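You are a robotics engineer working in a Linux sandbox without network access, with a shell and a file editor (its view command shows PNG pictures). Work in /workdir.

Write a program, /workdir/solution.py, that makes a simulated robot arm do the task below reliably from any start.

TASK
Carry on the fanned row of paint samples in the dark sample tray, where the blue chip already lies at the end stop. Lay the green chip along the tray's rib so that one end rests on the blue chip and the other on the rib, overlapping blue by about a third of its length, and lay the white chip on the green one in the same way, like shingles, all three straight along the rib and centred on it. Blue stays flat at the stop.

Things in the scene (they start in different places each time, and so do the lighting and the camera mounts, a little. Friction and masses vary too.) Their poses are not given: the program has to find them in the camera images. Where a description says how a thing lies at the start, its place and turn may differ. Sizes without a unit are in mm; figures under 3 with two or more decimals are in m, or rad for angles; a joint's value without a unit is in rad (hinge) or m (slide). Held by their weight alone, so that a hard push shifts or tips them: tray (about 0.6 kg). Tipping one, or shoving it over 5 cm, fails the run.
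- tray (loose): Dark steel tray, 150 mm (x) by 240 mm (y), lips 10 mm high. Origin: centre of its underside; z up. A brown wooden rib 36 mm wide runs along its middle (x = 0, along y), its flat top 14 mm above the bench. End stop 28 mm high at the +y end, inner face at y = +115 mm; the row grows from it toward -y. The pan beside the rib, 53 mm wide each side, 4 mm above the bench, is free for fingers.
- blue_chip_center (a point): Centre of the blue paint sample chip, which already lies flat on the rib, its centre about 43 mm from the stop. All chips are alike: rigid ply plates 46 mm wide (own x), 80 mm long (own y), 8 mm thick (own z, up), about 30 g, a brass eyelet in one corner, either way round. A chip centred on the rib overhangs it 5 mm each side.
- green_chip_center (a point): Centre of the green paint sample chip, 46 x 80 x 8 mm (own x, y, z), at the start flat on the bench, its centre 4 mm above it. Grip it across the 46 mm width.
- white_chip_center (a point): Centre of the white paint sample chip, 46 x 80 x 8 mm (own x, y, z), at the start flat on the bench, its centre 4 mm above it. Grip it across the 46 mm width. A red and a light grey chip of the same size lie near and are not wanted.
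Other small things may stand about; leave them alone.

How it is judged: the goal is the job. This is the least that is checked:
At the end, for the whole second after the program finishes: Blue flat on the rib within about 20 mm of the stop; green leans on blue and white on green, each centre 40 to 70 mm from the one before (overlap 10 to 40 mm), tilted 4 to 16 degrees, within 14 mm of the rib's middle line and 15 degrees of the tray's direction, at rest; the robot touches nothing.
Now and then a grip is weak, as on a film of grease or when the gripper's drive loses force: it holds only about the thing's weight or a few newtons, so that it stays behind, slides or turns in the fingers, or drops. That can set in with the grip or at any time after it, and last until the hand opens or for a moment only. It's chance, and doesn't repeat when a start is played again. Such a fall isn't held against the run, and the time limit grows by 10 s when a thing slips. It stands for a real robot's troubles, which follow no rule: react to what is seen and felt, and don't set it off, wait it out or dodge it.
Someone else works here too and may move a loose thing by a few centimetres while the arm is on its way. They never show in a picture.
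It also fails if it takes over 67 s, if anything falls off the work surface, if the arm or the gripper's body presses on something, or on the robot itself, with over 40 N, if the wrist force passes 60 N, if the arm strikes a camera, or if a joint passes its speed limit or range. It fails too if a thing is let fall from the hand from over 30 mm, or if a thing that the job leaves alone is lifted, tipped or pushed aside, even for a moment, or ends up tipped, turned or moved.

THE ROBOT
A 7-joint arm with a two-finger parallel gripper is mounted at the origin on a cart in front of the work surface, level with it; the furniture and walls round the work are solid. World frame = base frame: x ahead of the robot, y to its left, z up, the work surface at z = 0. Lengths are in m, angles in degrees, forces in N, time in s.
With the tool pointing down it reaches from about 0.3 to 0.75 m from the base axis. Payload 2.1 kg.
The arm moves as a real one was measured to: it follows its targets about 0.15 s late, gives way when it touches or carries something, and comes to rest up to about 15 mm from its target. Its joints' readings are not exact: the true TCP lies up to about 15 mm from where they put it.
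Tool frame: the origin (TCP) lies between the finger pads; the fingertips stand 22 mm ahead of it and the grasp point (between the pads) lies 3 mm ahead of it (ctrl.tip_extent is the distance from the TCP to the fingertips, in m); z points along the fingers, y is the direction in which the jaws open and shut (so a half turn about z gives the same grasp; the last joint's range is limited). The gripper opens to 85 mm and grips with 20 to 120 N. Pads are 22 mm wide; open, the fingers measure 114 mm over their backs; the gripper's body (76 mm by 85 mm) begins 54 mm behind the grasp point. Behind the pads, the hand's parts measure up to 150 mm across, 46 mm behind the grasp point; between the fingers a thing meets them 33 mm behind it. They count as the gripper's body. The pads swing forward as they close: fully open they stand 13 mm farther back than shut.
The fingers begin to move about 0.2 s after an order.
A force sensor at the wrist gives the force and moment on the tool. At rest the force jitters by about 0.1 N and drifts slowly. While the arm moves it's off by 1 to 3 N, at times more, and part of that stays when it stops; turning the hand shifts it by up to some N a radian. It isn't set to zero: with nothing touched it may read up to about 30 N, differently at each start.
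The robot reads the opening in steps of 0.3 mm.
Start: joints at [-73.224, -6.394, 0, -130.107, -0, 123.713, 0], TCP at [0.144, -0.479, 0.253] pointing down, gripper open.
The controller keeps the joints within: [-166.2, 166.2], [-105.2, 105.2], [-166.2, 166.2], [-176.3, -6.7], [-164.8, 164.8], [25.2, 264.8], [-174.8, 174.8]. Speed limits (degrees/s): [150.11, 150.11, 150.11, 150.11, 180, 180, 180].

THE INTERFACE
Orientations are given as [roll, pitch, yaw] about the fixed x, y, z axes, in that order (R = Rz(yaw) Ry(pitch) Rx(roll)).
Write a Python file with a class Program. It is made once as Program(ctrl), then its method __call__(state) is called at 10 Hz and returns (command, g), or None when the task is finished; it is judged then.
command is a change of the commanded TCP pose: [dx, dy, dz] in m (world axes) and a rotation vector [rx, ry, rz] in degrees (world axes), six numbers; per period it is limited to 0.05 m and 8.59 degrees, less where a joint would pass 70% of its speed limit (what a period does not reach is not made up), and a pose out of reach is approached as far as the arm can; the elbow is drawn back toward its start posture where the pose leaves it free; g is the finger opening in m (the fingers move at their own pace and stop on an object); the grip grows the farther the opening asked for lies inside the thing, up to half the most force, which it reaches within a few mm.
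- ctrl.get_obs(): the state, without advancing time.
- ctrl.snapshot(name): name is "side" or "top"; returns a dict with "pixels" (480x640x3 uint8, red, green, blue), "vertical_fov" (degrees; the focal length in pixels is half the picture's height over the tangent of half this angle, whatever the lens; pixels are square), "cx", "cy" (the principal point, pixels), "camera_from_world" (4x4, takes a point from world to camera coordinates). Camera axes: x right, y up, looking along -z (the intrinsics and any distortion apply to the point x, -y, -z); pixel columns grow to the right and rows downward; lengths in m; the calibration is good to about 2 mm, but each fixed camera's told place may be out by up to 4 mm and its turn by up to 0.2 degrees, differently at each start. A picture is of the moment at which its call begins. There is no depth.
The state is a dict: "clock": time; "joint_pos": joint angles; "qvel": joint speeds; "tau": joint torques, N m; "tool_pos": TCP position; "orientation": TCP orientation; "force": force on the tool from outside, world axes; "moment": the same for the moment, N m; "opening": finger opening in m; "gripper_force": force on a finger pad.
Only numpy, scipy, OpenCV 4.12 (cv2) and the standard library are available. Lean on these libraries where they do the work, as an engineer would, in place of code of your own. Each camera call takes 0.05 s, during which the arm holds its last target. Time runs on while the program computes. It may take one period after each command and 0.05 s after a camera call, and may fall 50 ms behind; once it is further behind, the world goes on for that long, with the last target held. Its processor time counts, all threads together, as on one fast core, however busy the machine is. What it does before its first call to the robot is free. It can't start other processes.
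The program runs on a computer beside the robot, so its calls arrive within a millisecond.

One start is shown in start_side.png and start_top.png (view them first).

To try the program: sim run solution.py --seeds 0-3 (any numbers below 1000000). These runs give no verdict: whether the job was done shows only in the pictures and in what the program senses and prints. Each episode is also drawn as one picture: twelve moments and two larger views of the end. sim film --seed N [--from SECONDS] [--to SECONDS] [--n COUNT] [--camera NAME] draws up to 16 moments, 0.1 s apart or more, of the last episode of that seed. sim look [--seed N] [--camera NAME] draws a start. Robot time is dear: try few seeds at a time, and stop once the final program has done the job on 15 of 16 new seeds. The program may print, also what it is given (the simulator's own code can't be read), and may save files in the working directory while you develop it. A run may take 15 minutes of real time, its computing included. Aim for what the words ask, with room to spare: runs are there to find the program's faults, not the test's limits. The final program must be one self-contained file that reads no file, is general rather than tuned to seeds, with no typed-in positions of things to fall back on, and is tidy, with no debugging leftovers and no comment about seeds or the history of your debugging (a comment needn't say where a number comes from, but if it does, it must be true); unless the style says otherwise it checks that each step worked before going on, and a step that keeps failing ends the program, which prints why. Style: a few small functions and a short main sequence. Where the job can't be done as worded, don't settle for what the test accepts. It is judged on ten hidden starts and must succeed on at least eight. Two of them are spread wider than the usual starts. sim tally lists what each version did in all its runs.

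View /workdir/start_side.png

View /workdir/start_top.png

```bash
cd /workdir; ls -la; sim --help; sim run --help; sim look --help; sim film --help; nproc; python3 -V
```

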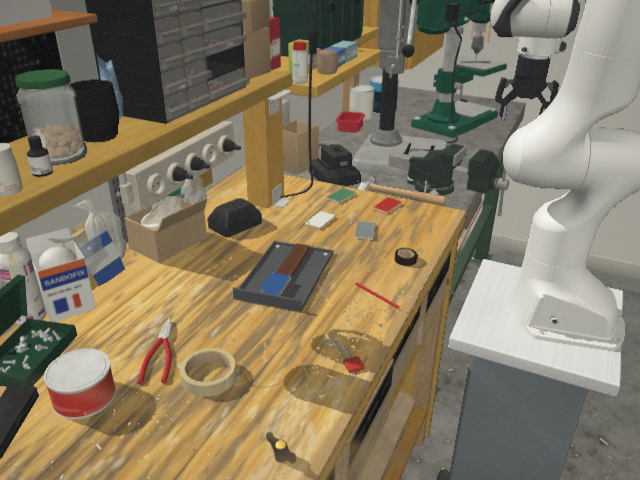

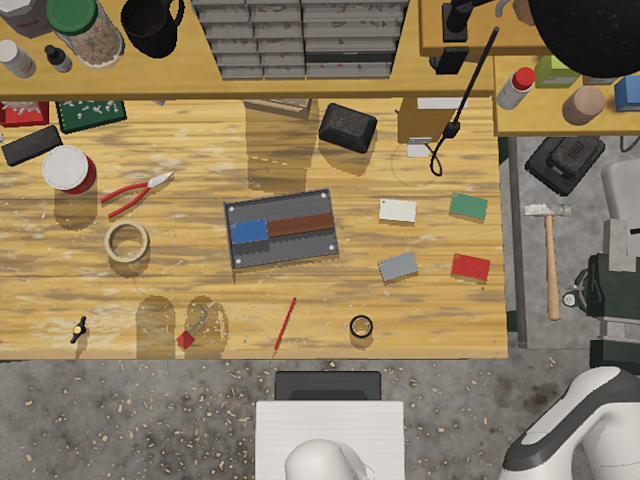

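```text
total 920
drwxr-xr-x  3 agent agent   4096 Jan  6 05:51 .
drwxr-xr-x 23 root  root    4096 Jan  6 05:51 ..
drwxr-xr-x  2 agent agent   4096 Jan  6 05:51 pics
-rw-r--r--  1 agent agent 500143 Jan  1  1970 start_side.png
-rw-r--r--  1 agent agent 422751 Jan  1  1970 start_top.png
usage: sim [-h] {run,look,film,tally} ...

positional arguments:
  {run,look,film,tally}

options:
  -h, --help            show this help message and exit
usage: sim run [-h] [--seeds SEEDS] [--film] program

positional arguments:
  program

options:
  -h, --help     show this help message and exit
  --seeds SEEDS
  --film
usage: sim look [-h] [--seed SEED] [--camera CAMERA]

options:
  -h, --help       show this help message and exit
  --seed SEED
  --camera CAMERA
usage: sim film [-h] [--seed SEED] [--from START] [--to STOP] [--n N]
                [--camera CAMERA]

options:
  -h, --help       show this help message and exit
  --seed SEED
  --from START
  --to STOP
  --n N
  --camera CAMERA
4
Python 3.13.15
```

```bash
cd /workdir; mkdir -p dev; cat > dev/probe.py <<'E'
import numpy as np, pickle, time, os
class Program:
    def __init__(s, ctrl):
        s.c=ctrl
        d={n:ctrl.snapshot(n) for n in ("top","side")}
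        d['obs']=ctrl.get_obs()
        k=len([f for f in os.listdir('/workdir/dev') if f.startswith('st')])
        pickle.dump(d,open(f'/workdir/dev/st{k}.pkl','wb'))
        if k==0:
            print(d['obs'], [a for a in dir(ctrl)], ctrl.tip_extent)
            for n in ("top","side"): print({a:b for a,b in d[n].items() if a!='pixels'})
    def __call__(s, st): return None
E
sim run dev/probe.py --seeds 0-0; ls dev pics; sim look --seed 1; ls pics
```

```text
seed 0: ran (1.4 s)
  peaks (forces smoothed over 0.04 s; joint_speed as a share of its limit): {'wrist_N': 0.08, 'joint_speed': 0.0}
  printed:
    {'clock': 0.1, 'joint_pos': array([-7.32238448e+01, -6.07026442e+00, -2.42942012e-06, -1.30065785e+02,
            9.33817080e-05,  1.23721935e+02, -5.06593492e-05]), 'qvel': array([ 0.03108398,  0.00665447,  0.02414137,  0.00021246,  0.04526277,
           -0.0219178 , -0.02700218]), 'tau': array([ -0.02965056, -28.10347628,  -0.09203597,  23.55212525,
             0.64132169,   2.54070799,  -0.11133924]), 'tool_pos': array([ 0.14428271, -0.4786063 ,  0.25082916]), 'orientation': array([-179.99992208,    0.27358568,  -73.22384843]), 'force': array([ 2.54840465,  4.72406614, -7.99530753]), 'moment': array([ 0.15813232, -0.00708253,  0.04074653]), 'gripper_force': 0.0, 'opening': 0.085428} ['PlanningError', '__class__', '__delattr__', '__dict__', '__dir__', '__doc__', '__eq__', '__format__', '__ge__', '__getattribute__', '__getstate__', '__gt__', '__hash__', '__init__', '__init_subclass__', '__le__', '__lt__', '__module__', '__ne__', '__new__', '__reduce__', '__reduce_ex__', '__repr__', '__setattr__', '__sizeof__', '__str__', '__subclasshook__', '__weakref__', 'get_obs', 'snapshot', 'tip_extent'] 0.022
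    {'vertical_fov': 42.42222741715784, 'cx': 312.9573303463182, 'cy': 241.22778311577204, 'camera_from_world': array([[ 0.00405699, -0.99998935,  0.00219912,  0.02929225],
           [ 0.99022508,  0.00432397,  0.13941157, -0.50634208],
           [-0.13941959,  0.00161204,  0.99023208, -1.28887122],
           [ 0.        ,  0.        ,  0.        ,  1.        ]])}
    {'vertical_fov': 44.95369588337422, 'cx': 315.61741271691693, 'cy': 238.8280963926388, 'camera_from_world': array([[-0.90805335, -0.41862101, -0.01398404,  0.44310452],
           [ 0.19721517, -0.45676723,  0.86745022, -0.13497015],
           [-0.36952034,  0.78493321,  0.49732743, -1.17799582],
           [ 0.        ,  0.        ,  0.        ,  1.        ]])}
1 run
dev:
probe.py
st0.pkl

pics:
picture: /workdir/pics/look_1.png
look_1.png
```

```bash
cd /workdir; sim run dev/probe.py --seeds 1-11 | grep -c ran; cat > dev/m.py <<'E'
import pickle,cv2,numpy as np
ims=[]
for k in range(12):
    d=pickle.load(open(f'dev/st{k}.pkl','rb'))
    ims.append(cv2.resize(d['top']['pixels'][90:370,150:550,::-1],None,fx=1.5,fy=1.5,interpolation=cv2.INTER_CUBIC))
    for n in('top','side'): print(np.linalg.inv(d[n]['camera_from_world'])[:3,3].round(3),round(d[n]['vertical_fov'],1),end=' ')
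    print(d['obs']['tool_pos'])
cv2.imwrite('dev/m.png',np.vstack([np.hstack(ims[i:i+3]) for i in range(0,12,3)]))
E
python3 dev/m.py
```

View /workdir/dev/m.png

```text
11
[0.322 0.034 1.347] 42.4 [-0.006  1.048  0.709] 45.0 [ 0.14428271 -0.4786063   0.25082916]
[0.324 0.022 1.344] 42.4 [0.011 1.054 0.732] 45.0 [ 0.14428011 -0.47860964  0.25083185]
[0.324 0.015 1.366] 42.4 [-0.007  1.044  0.723] 45.0 [ 0.14428033 -0.47860844  0.25082991]
[0.308 0.016 1.371] 42.4 [0.016 1.047 0.727] 45.0 [ 0.14428094 -0.47860901  0.25083182]
[0.326 0.021 1.341] 42.4 [0.    1.056 0.733] 45.0 [ 0.14428286 -0.47860852  0.25082945]
[0.299 0.021 1.371] 42.4 [0.023 1.044 0.717] 45.0 [ 0.14428219 -0.47860999  0.25083052]
[0.308 0.002 1.37 ] 42.4 [-0.003  1.042  0.732] 45.0 [ 0.14428162 -0.47860793  0.25083024]
[0.326 0.032 1.34 ] 42.4 [-0.004  1.028  0.702] 45.0 [ 0.1442802  -0.47860608  0.25082761]
[0.298 0.029 1.361] 42.4 [0.023 1.058 0.725] 45.0 [ 0.14428192 -0.47860835  0.25082978]
[0.296 0.015 1.367] 42.4 [0.013 1.028 0.717] 45.0 [ 0.1442785  -0.47860871  0.25082823]
[0.312 0.019 1.374] 42.4 [0.008 1.067 0.708] 45.0 [ 0.14428234 -0.47860706  0.25082948]
[0.301 0.02  1.341] 42.4 [-0.002  1.046  0.712] 45.0 [ 0.14428277 -0.47860744  0.25082892]
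```

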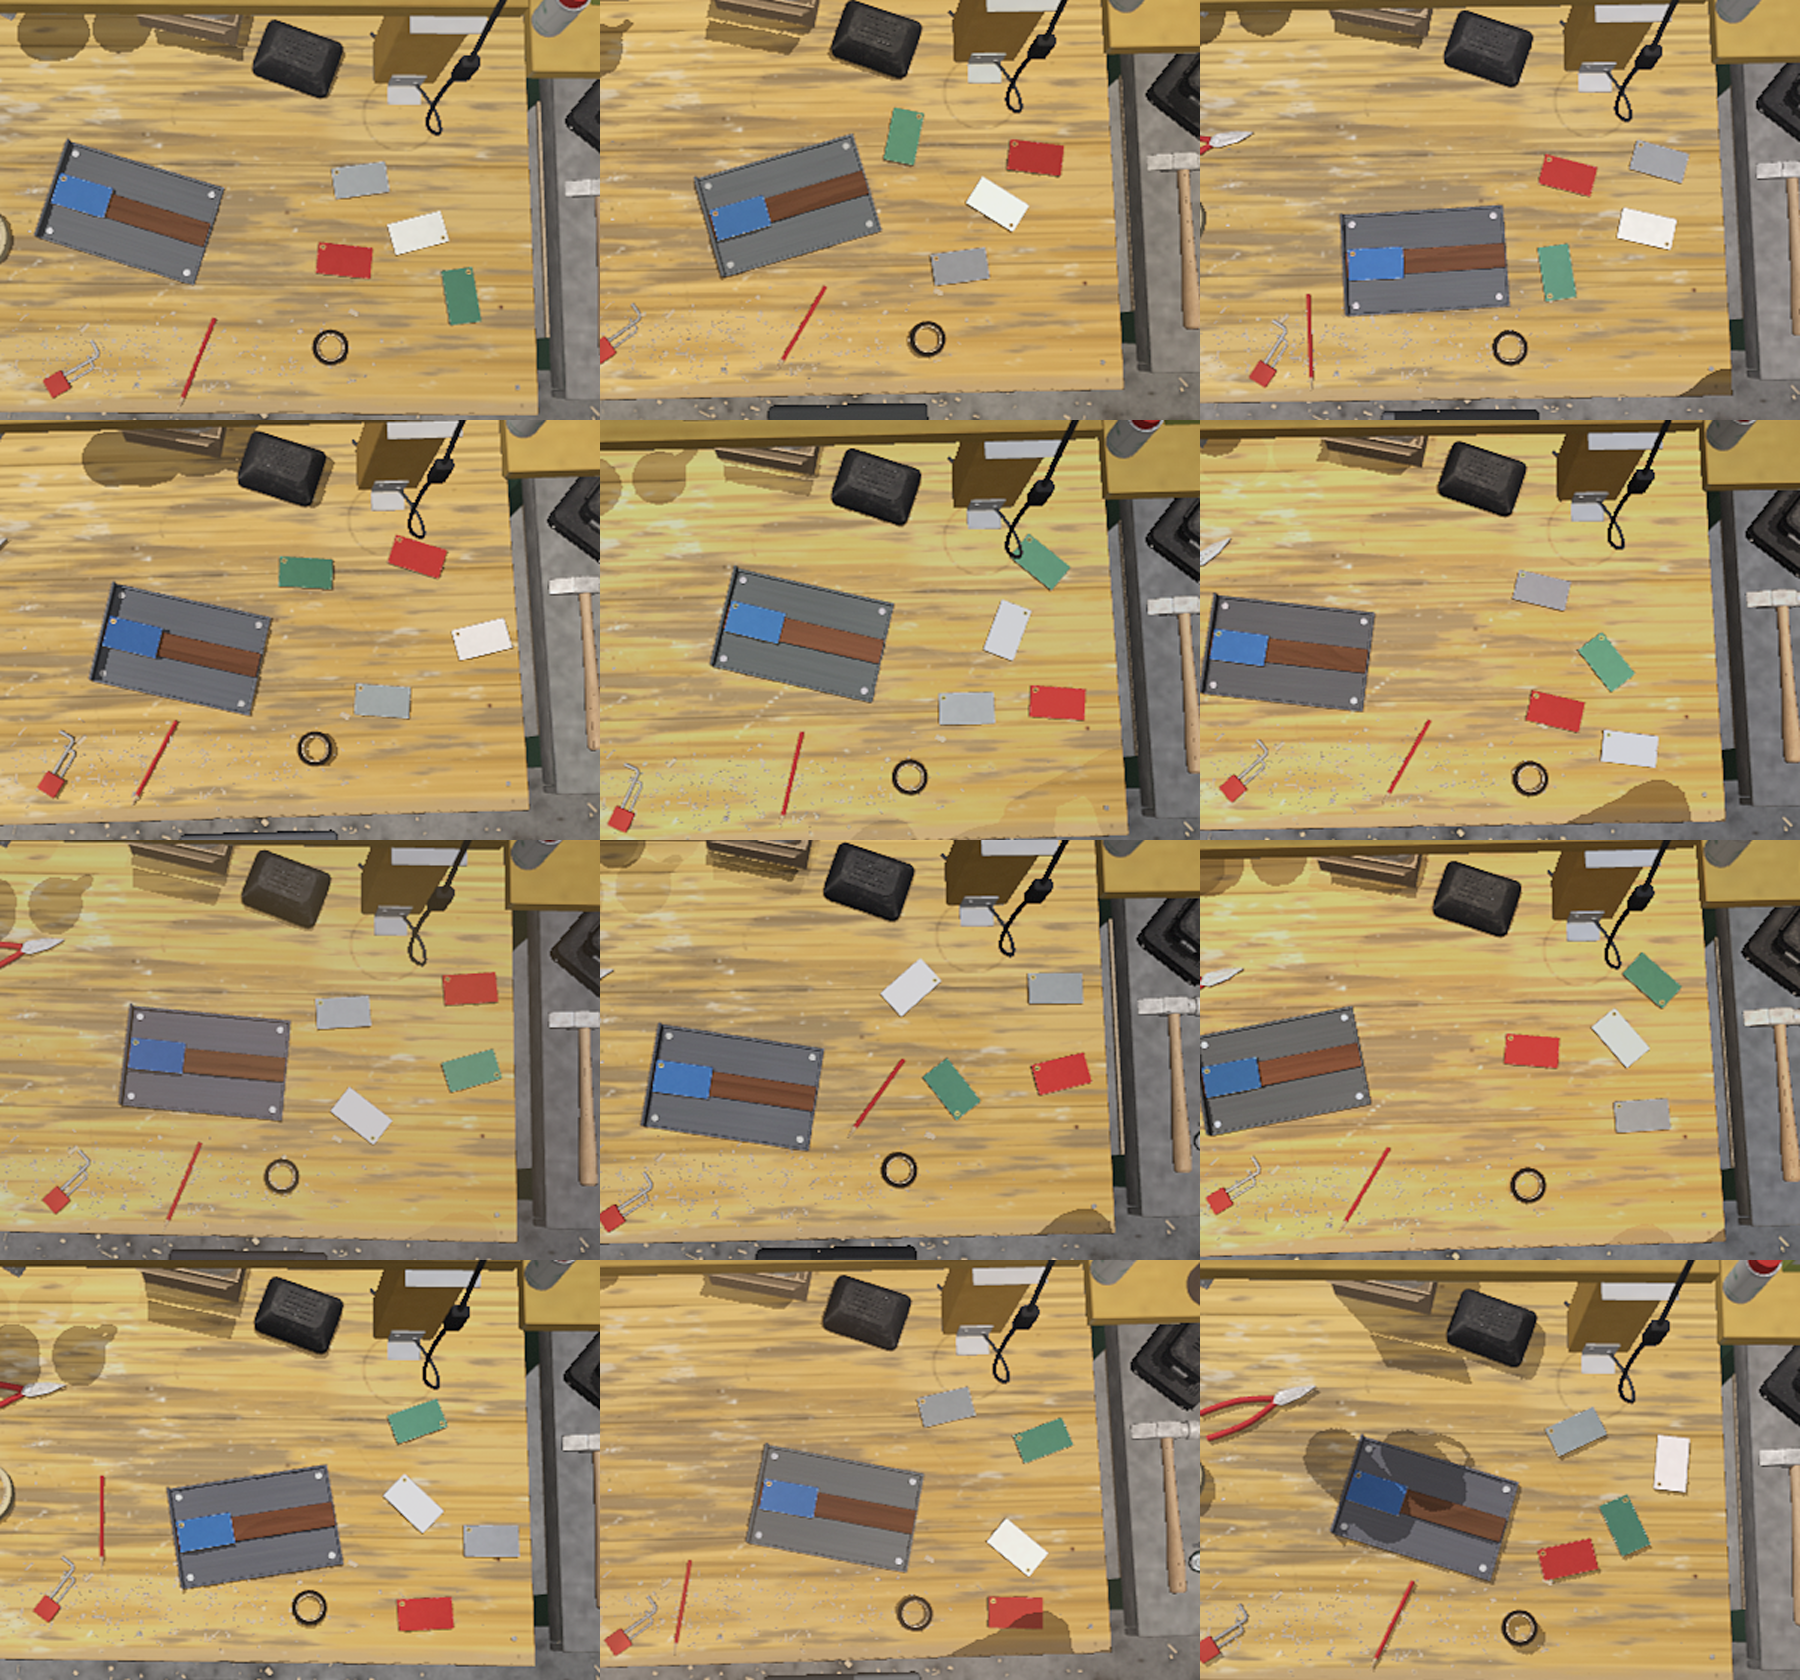

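```bash
cd /workdir; cat > dev/geo.py <<'E'
import numpy as np, cv2, pickle
class Cam:
    def __init__(s,d):
        s.img=d['pixels']; f=240/np.tan(np.radians(d['vertical_fov'])/2)
        K=np.array([[f,0,d['cx']],[0,f,d['cy']],[0,0,1]])
        s.P=K@np.diag([1,-1,-1])@d['camera_from_world'][:3]
        s.C=np.linalg.inv(d['camera_from_world'])[:3,3]
    def proj(s,p):
        q=np.asarray(p)@s.P[:,:3].T+s.P[:,3]; return q[...,:2]/q[...,2:]
    def back(s,uv,z):
        r=np.linalg.solve(s.P[:,:3],[uv[0],uv[1],1]); return s.C+r*(z-s.C[2])/r[2]
E
cat > dev/a.py <<'E'
from geo import *
out=[]
for k in (0,4,11):
    d=pickle.load(open(f'st{k}.pkl','rb'))
    a=cv2.resize(d['side']['pixels'][130:330,200:480,::-1],None,fx=3,fy=3,interpolation=cv2.INTER_CUBIC)
    b=cv2.resize(d['top']['pixels'][110:310,210:500,::-1],None,fx=3,fy=3,interpolation=cv2.INTER_NEAREST)
    out.append(np.hstack([a,b]))
cv2.imwrite('m.png',np.vstack(out))
for k in range(12):
    d=pickle.load(open(f'st{k}.pkl','rb')); c=Cam(d['top'])
    hsv=cv2.cvtColor(c.img,cv2.COLOR_RGB2HSV)
    for name,m,z in (('g',cv2.inRange(hsv,(55,60,50),(90,255,255)),.008),('b',cv2.inRange(hsv,(98,100,60),(120,255,255)),.022),('w',cv2.inRange(hsv,(0,0,130),(180,45,255)),.008)):
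        n,l,st,ce=cv2.connectedComponentsWithStats(m)
        for i in range(1,n):
            p=c.back(ce[i],z)
            if 500<st[i,4]<1100 and .25<p[0]<.7 and abs(p[1])<.42: print(k,name,p.round(3),st[i,4],np.median(c.img[l==i],0))
E
cd dev; python3 a.py
```

View /workdir/dev/m.png

```text
0 g [ 0.411 -0.281  0.008] 699 [ 84. 129. 104.]
0 b [0.554 0.268 0.022] 746 [ 73. 117. 175.]
0 w [ 0.539 -0.393  0.008] 559 [138. 134. 130.]
0 w [ 0.581 -0.138  0.008] 740 [163. 165. 166.]
0 w [ 0.503 -0.22   0.008] 766 [228. 226. 218.]
1 g [ 0.611 -0.076  0.008] 683 [ 97. 146. 114.]
1 b [0.493 0.161 0.022] 747 [ 73. 115. 166.]
1 w [ 0.518 -0.389  0.008] 976 [143. 137. 128.]
1 w [ 0.508 -0.211  0.008] 768 [237. 239. 232.]
1 w [ 0.418 -0.154  0.008] 745 [153. 152. 152.]
2 g [ 0.423 -0.143  0.008] 697 [103. 155. 130.]
2 b [0.437 0.121 0.022] 745 [ 78. 125. 188.]
2 w [ 0.538 -0.4    0.008] 1010 [139. 134. 132.]
2 w [ 0.586 -0.3    0.008] 708 [164. 164. 167.]
2 w [ 0.486 -0.277  0.008] 762 [240. 236. 231.]
3 g [ 0.603 -0.076  0.008] 654 [ 81. 127. 101.]
3 b [0.512 0.184 0.022] 731 [ 66. 104. 161.]
3 w [ 0.495 -0.333  0.008] 747 [232. 226. 220.]
3 w [ 0.408 -0.181  0.008] 745 [162. 166. 165.]
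4 g [ 0.633 -0.285  0.008] 632 [100. 150. 122.]
4 b [0.554 0.137 0.022] 750 [ 76. 127. 183.]
4 w [ 0.534 -0.228  0.008] 764 [207. 208. 211.]
4 w [ 0.422 -0.164  0.008] 773 [173. 177. 178.]
5 g [ 0.475 -0.223  0.008] 685 [108. 162. 130.]
5 b [0.505 0.318 0.022] 737 [ 76. 121. 182.]
5 w [ 0.585 -0.131  0.008] 686 [166. 162. 164.]
5 w [ 0.347 -0.251  0.008] 772 [210. 211. 217.]
6 g [ 0.492 -0.325  0.008] 667 [108. 147. 122.]
6 b [0.501 0.139 0.022] 695 [ 81. 107. 157.]
6 w [ 0.575 -0.135  0.008] 714 [168. 169. 171.]
6 w [ 0.421 -0.163  0.008] 759 [202. 199. 200.]
7 g [ 0.455 -0.158  0.008] 710 [ 88. 136. 113.]
7 b [0.471 0.227 0.022] 794 [ 71. 117. 177.]
7 w [ 0.604 -0.102  0.008] 753 [212. 211. 213.]
7 w [ 0.6   -0.317  0.008] 710 [156. 159. 161.]
8 g [ 0.628 -0.304  0.008] 646 [ 92. 139. 108.]
8 b [0.495 0.32  0.022] 745 [ 66. 108. 158.]
8 w [ 0.541 -0.253  0.008] 731 [210. 212. 206.]
8 w [ 0.424 -0.278  0.008] 727 [166. 161. 157.]
9 g [ 0.604 -0.221  0.008] 654 [ 98. 151. 126.]
9 b [0.432 0.091 0.022] 743 [ 71. 118. 177.]
9 w [ 0.479 -0.214  0.008] 757 [218. 218. 219.]
9 w [ 0.425 -0.328  0.008] 762 [164. 165. 169.]
10 g [ 0.557 -0.302  0.008] 636 [ 93. 139. 113.]
10 b [0.478 0.08  0.022] 689 [ 87. 119. 171.]
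10 w [ 0.517 -0.394  0.008] 1089 [142. 136. 130.]
10 w [ 0.612 -0.159  0.008] 679 [156. 156. 155.]
10 w [ 0.398 -0.254  0.008] 758 [238. 237. 229.]
11 g [ 0.46  -0.239  0.008] 698 [ 80. 126. 105.]
11 b [0.502 0.119 0.022] 746 [ 46.  74. 117.]
11 w [ 0.509 -0.395  0.008] 996 [143. 138. 135.]
11 w [ 0.598 -0.171  0.008] 714 [152. 158. 160.]
11 w [ 0.552 -0.31   0.008] 770 [237. 229. 226.]
```

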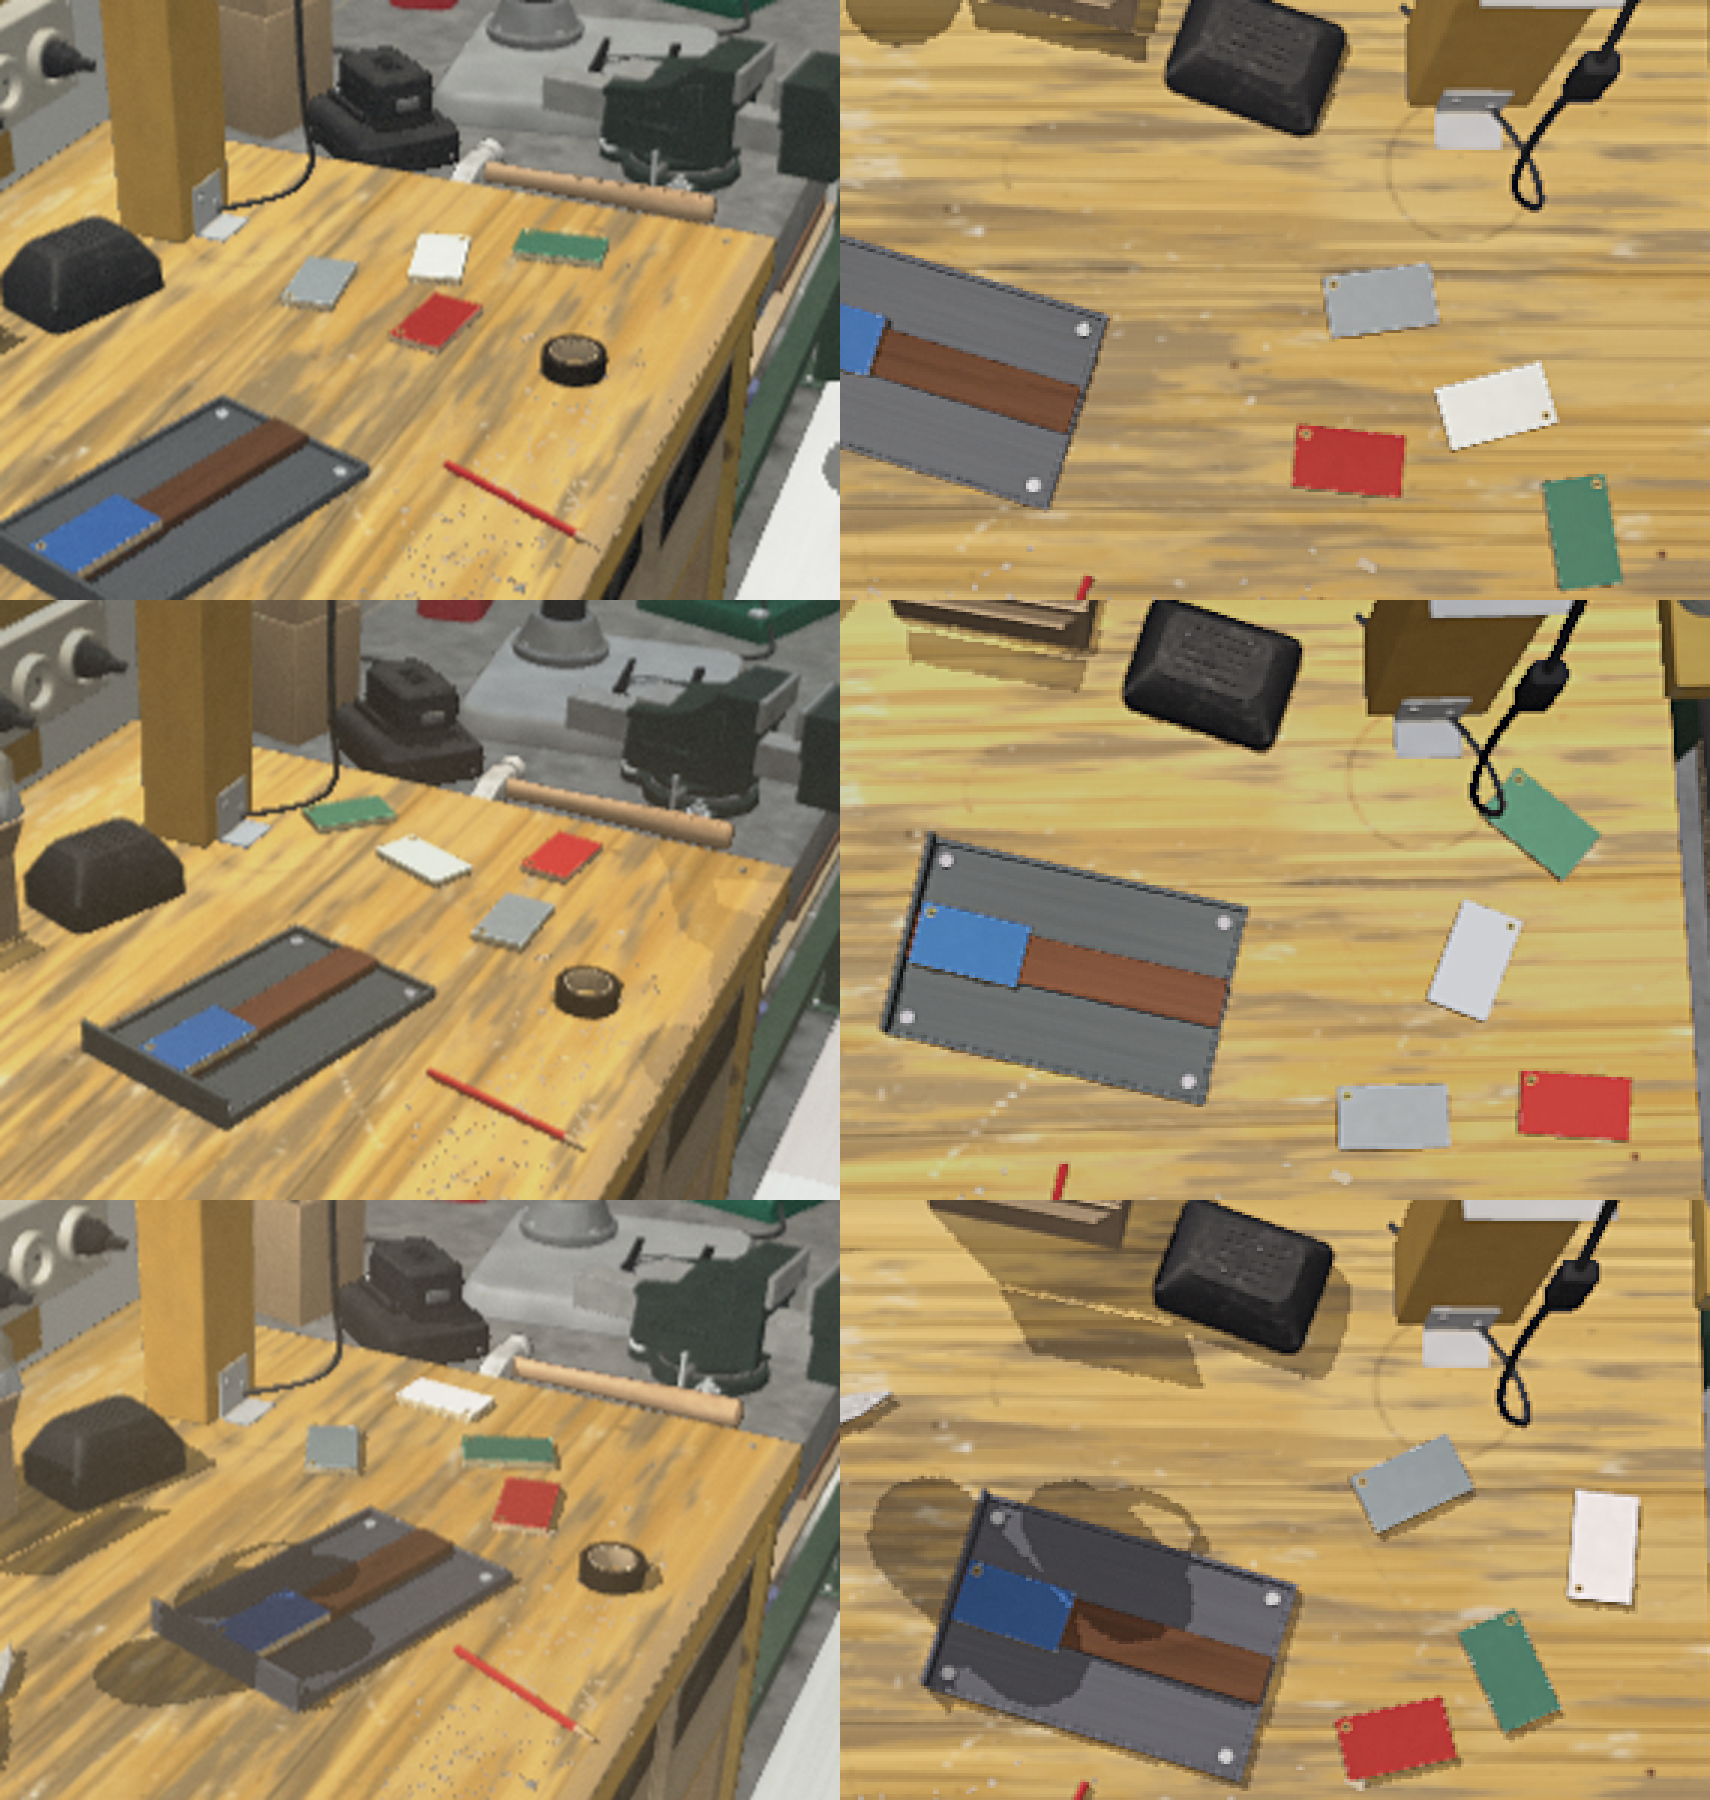

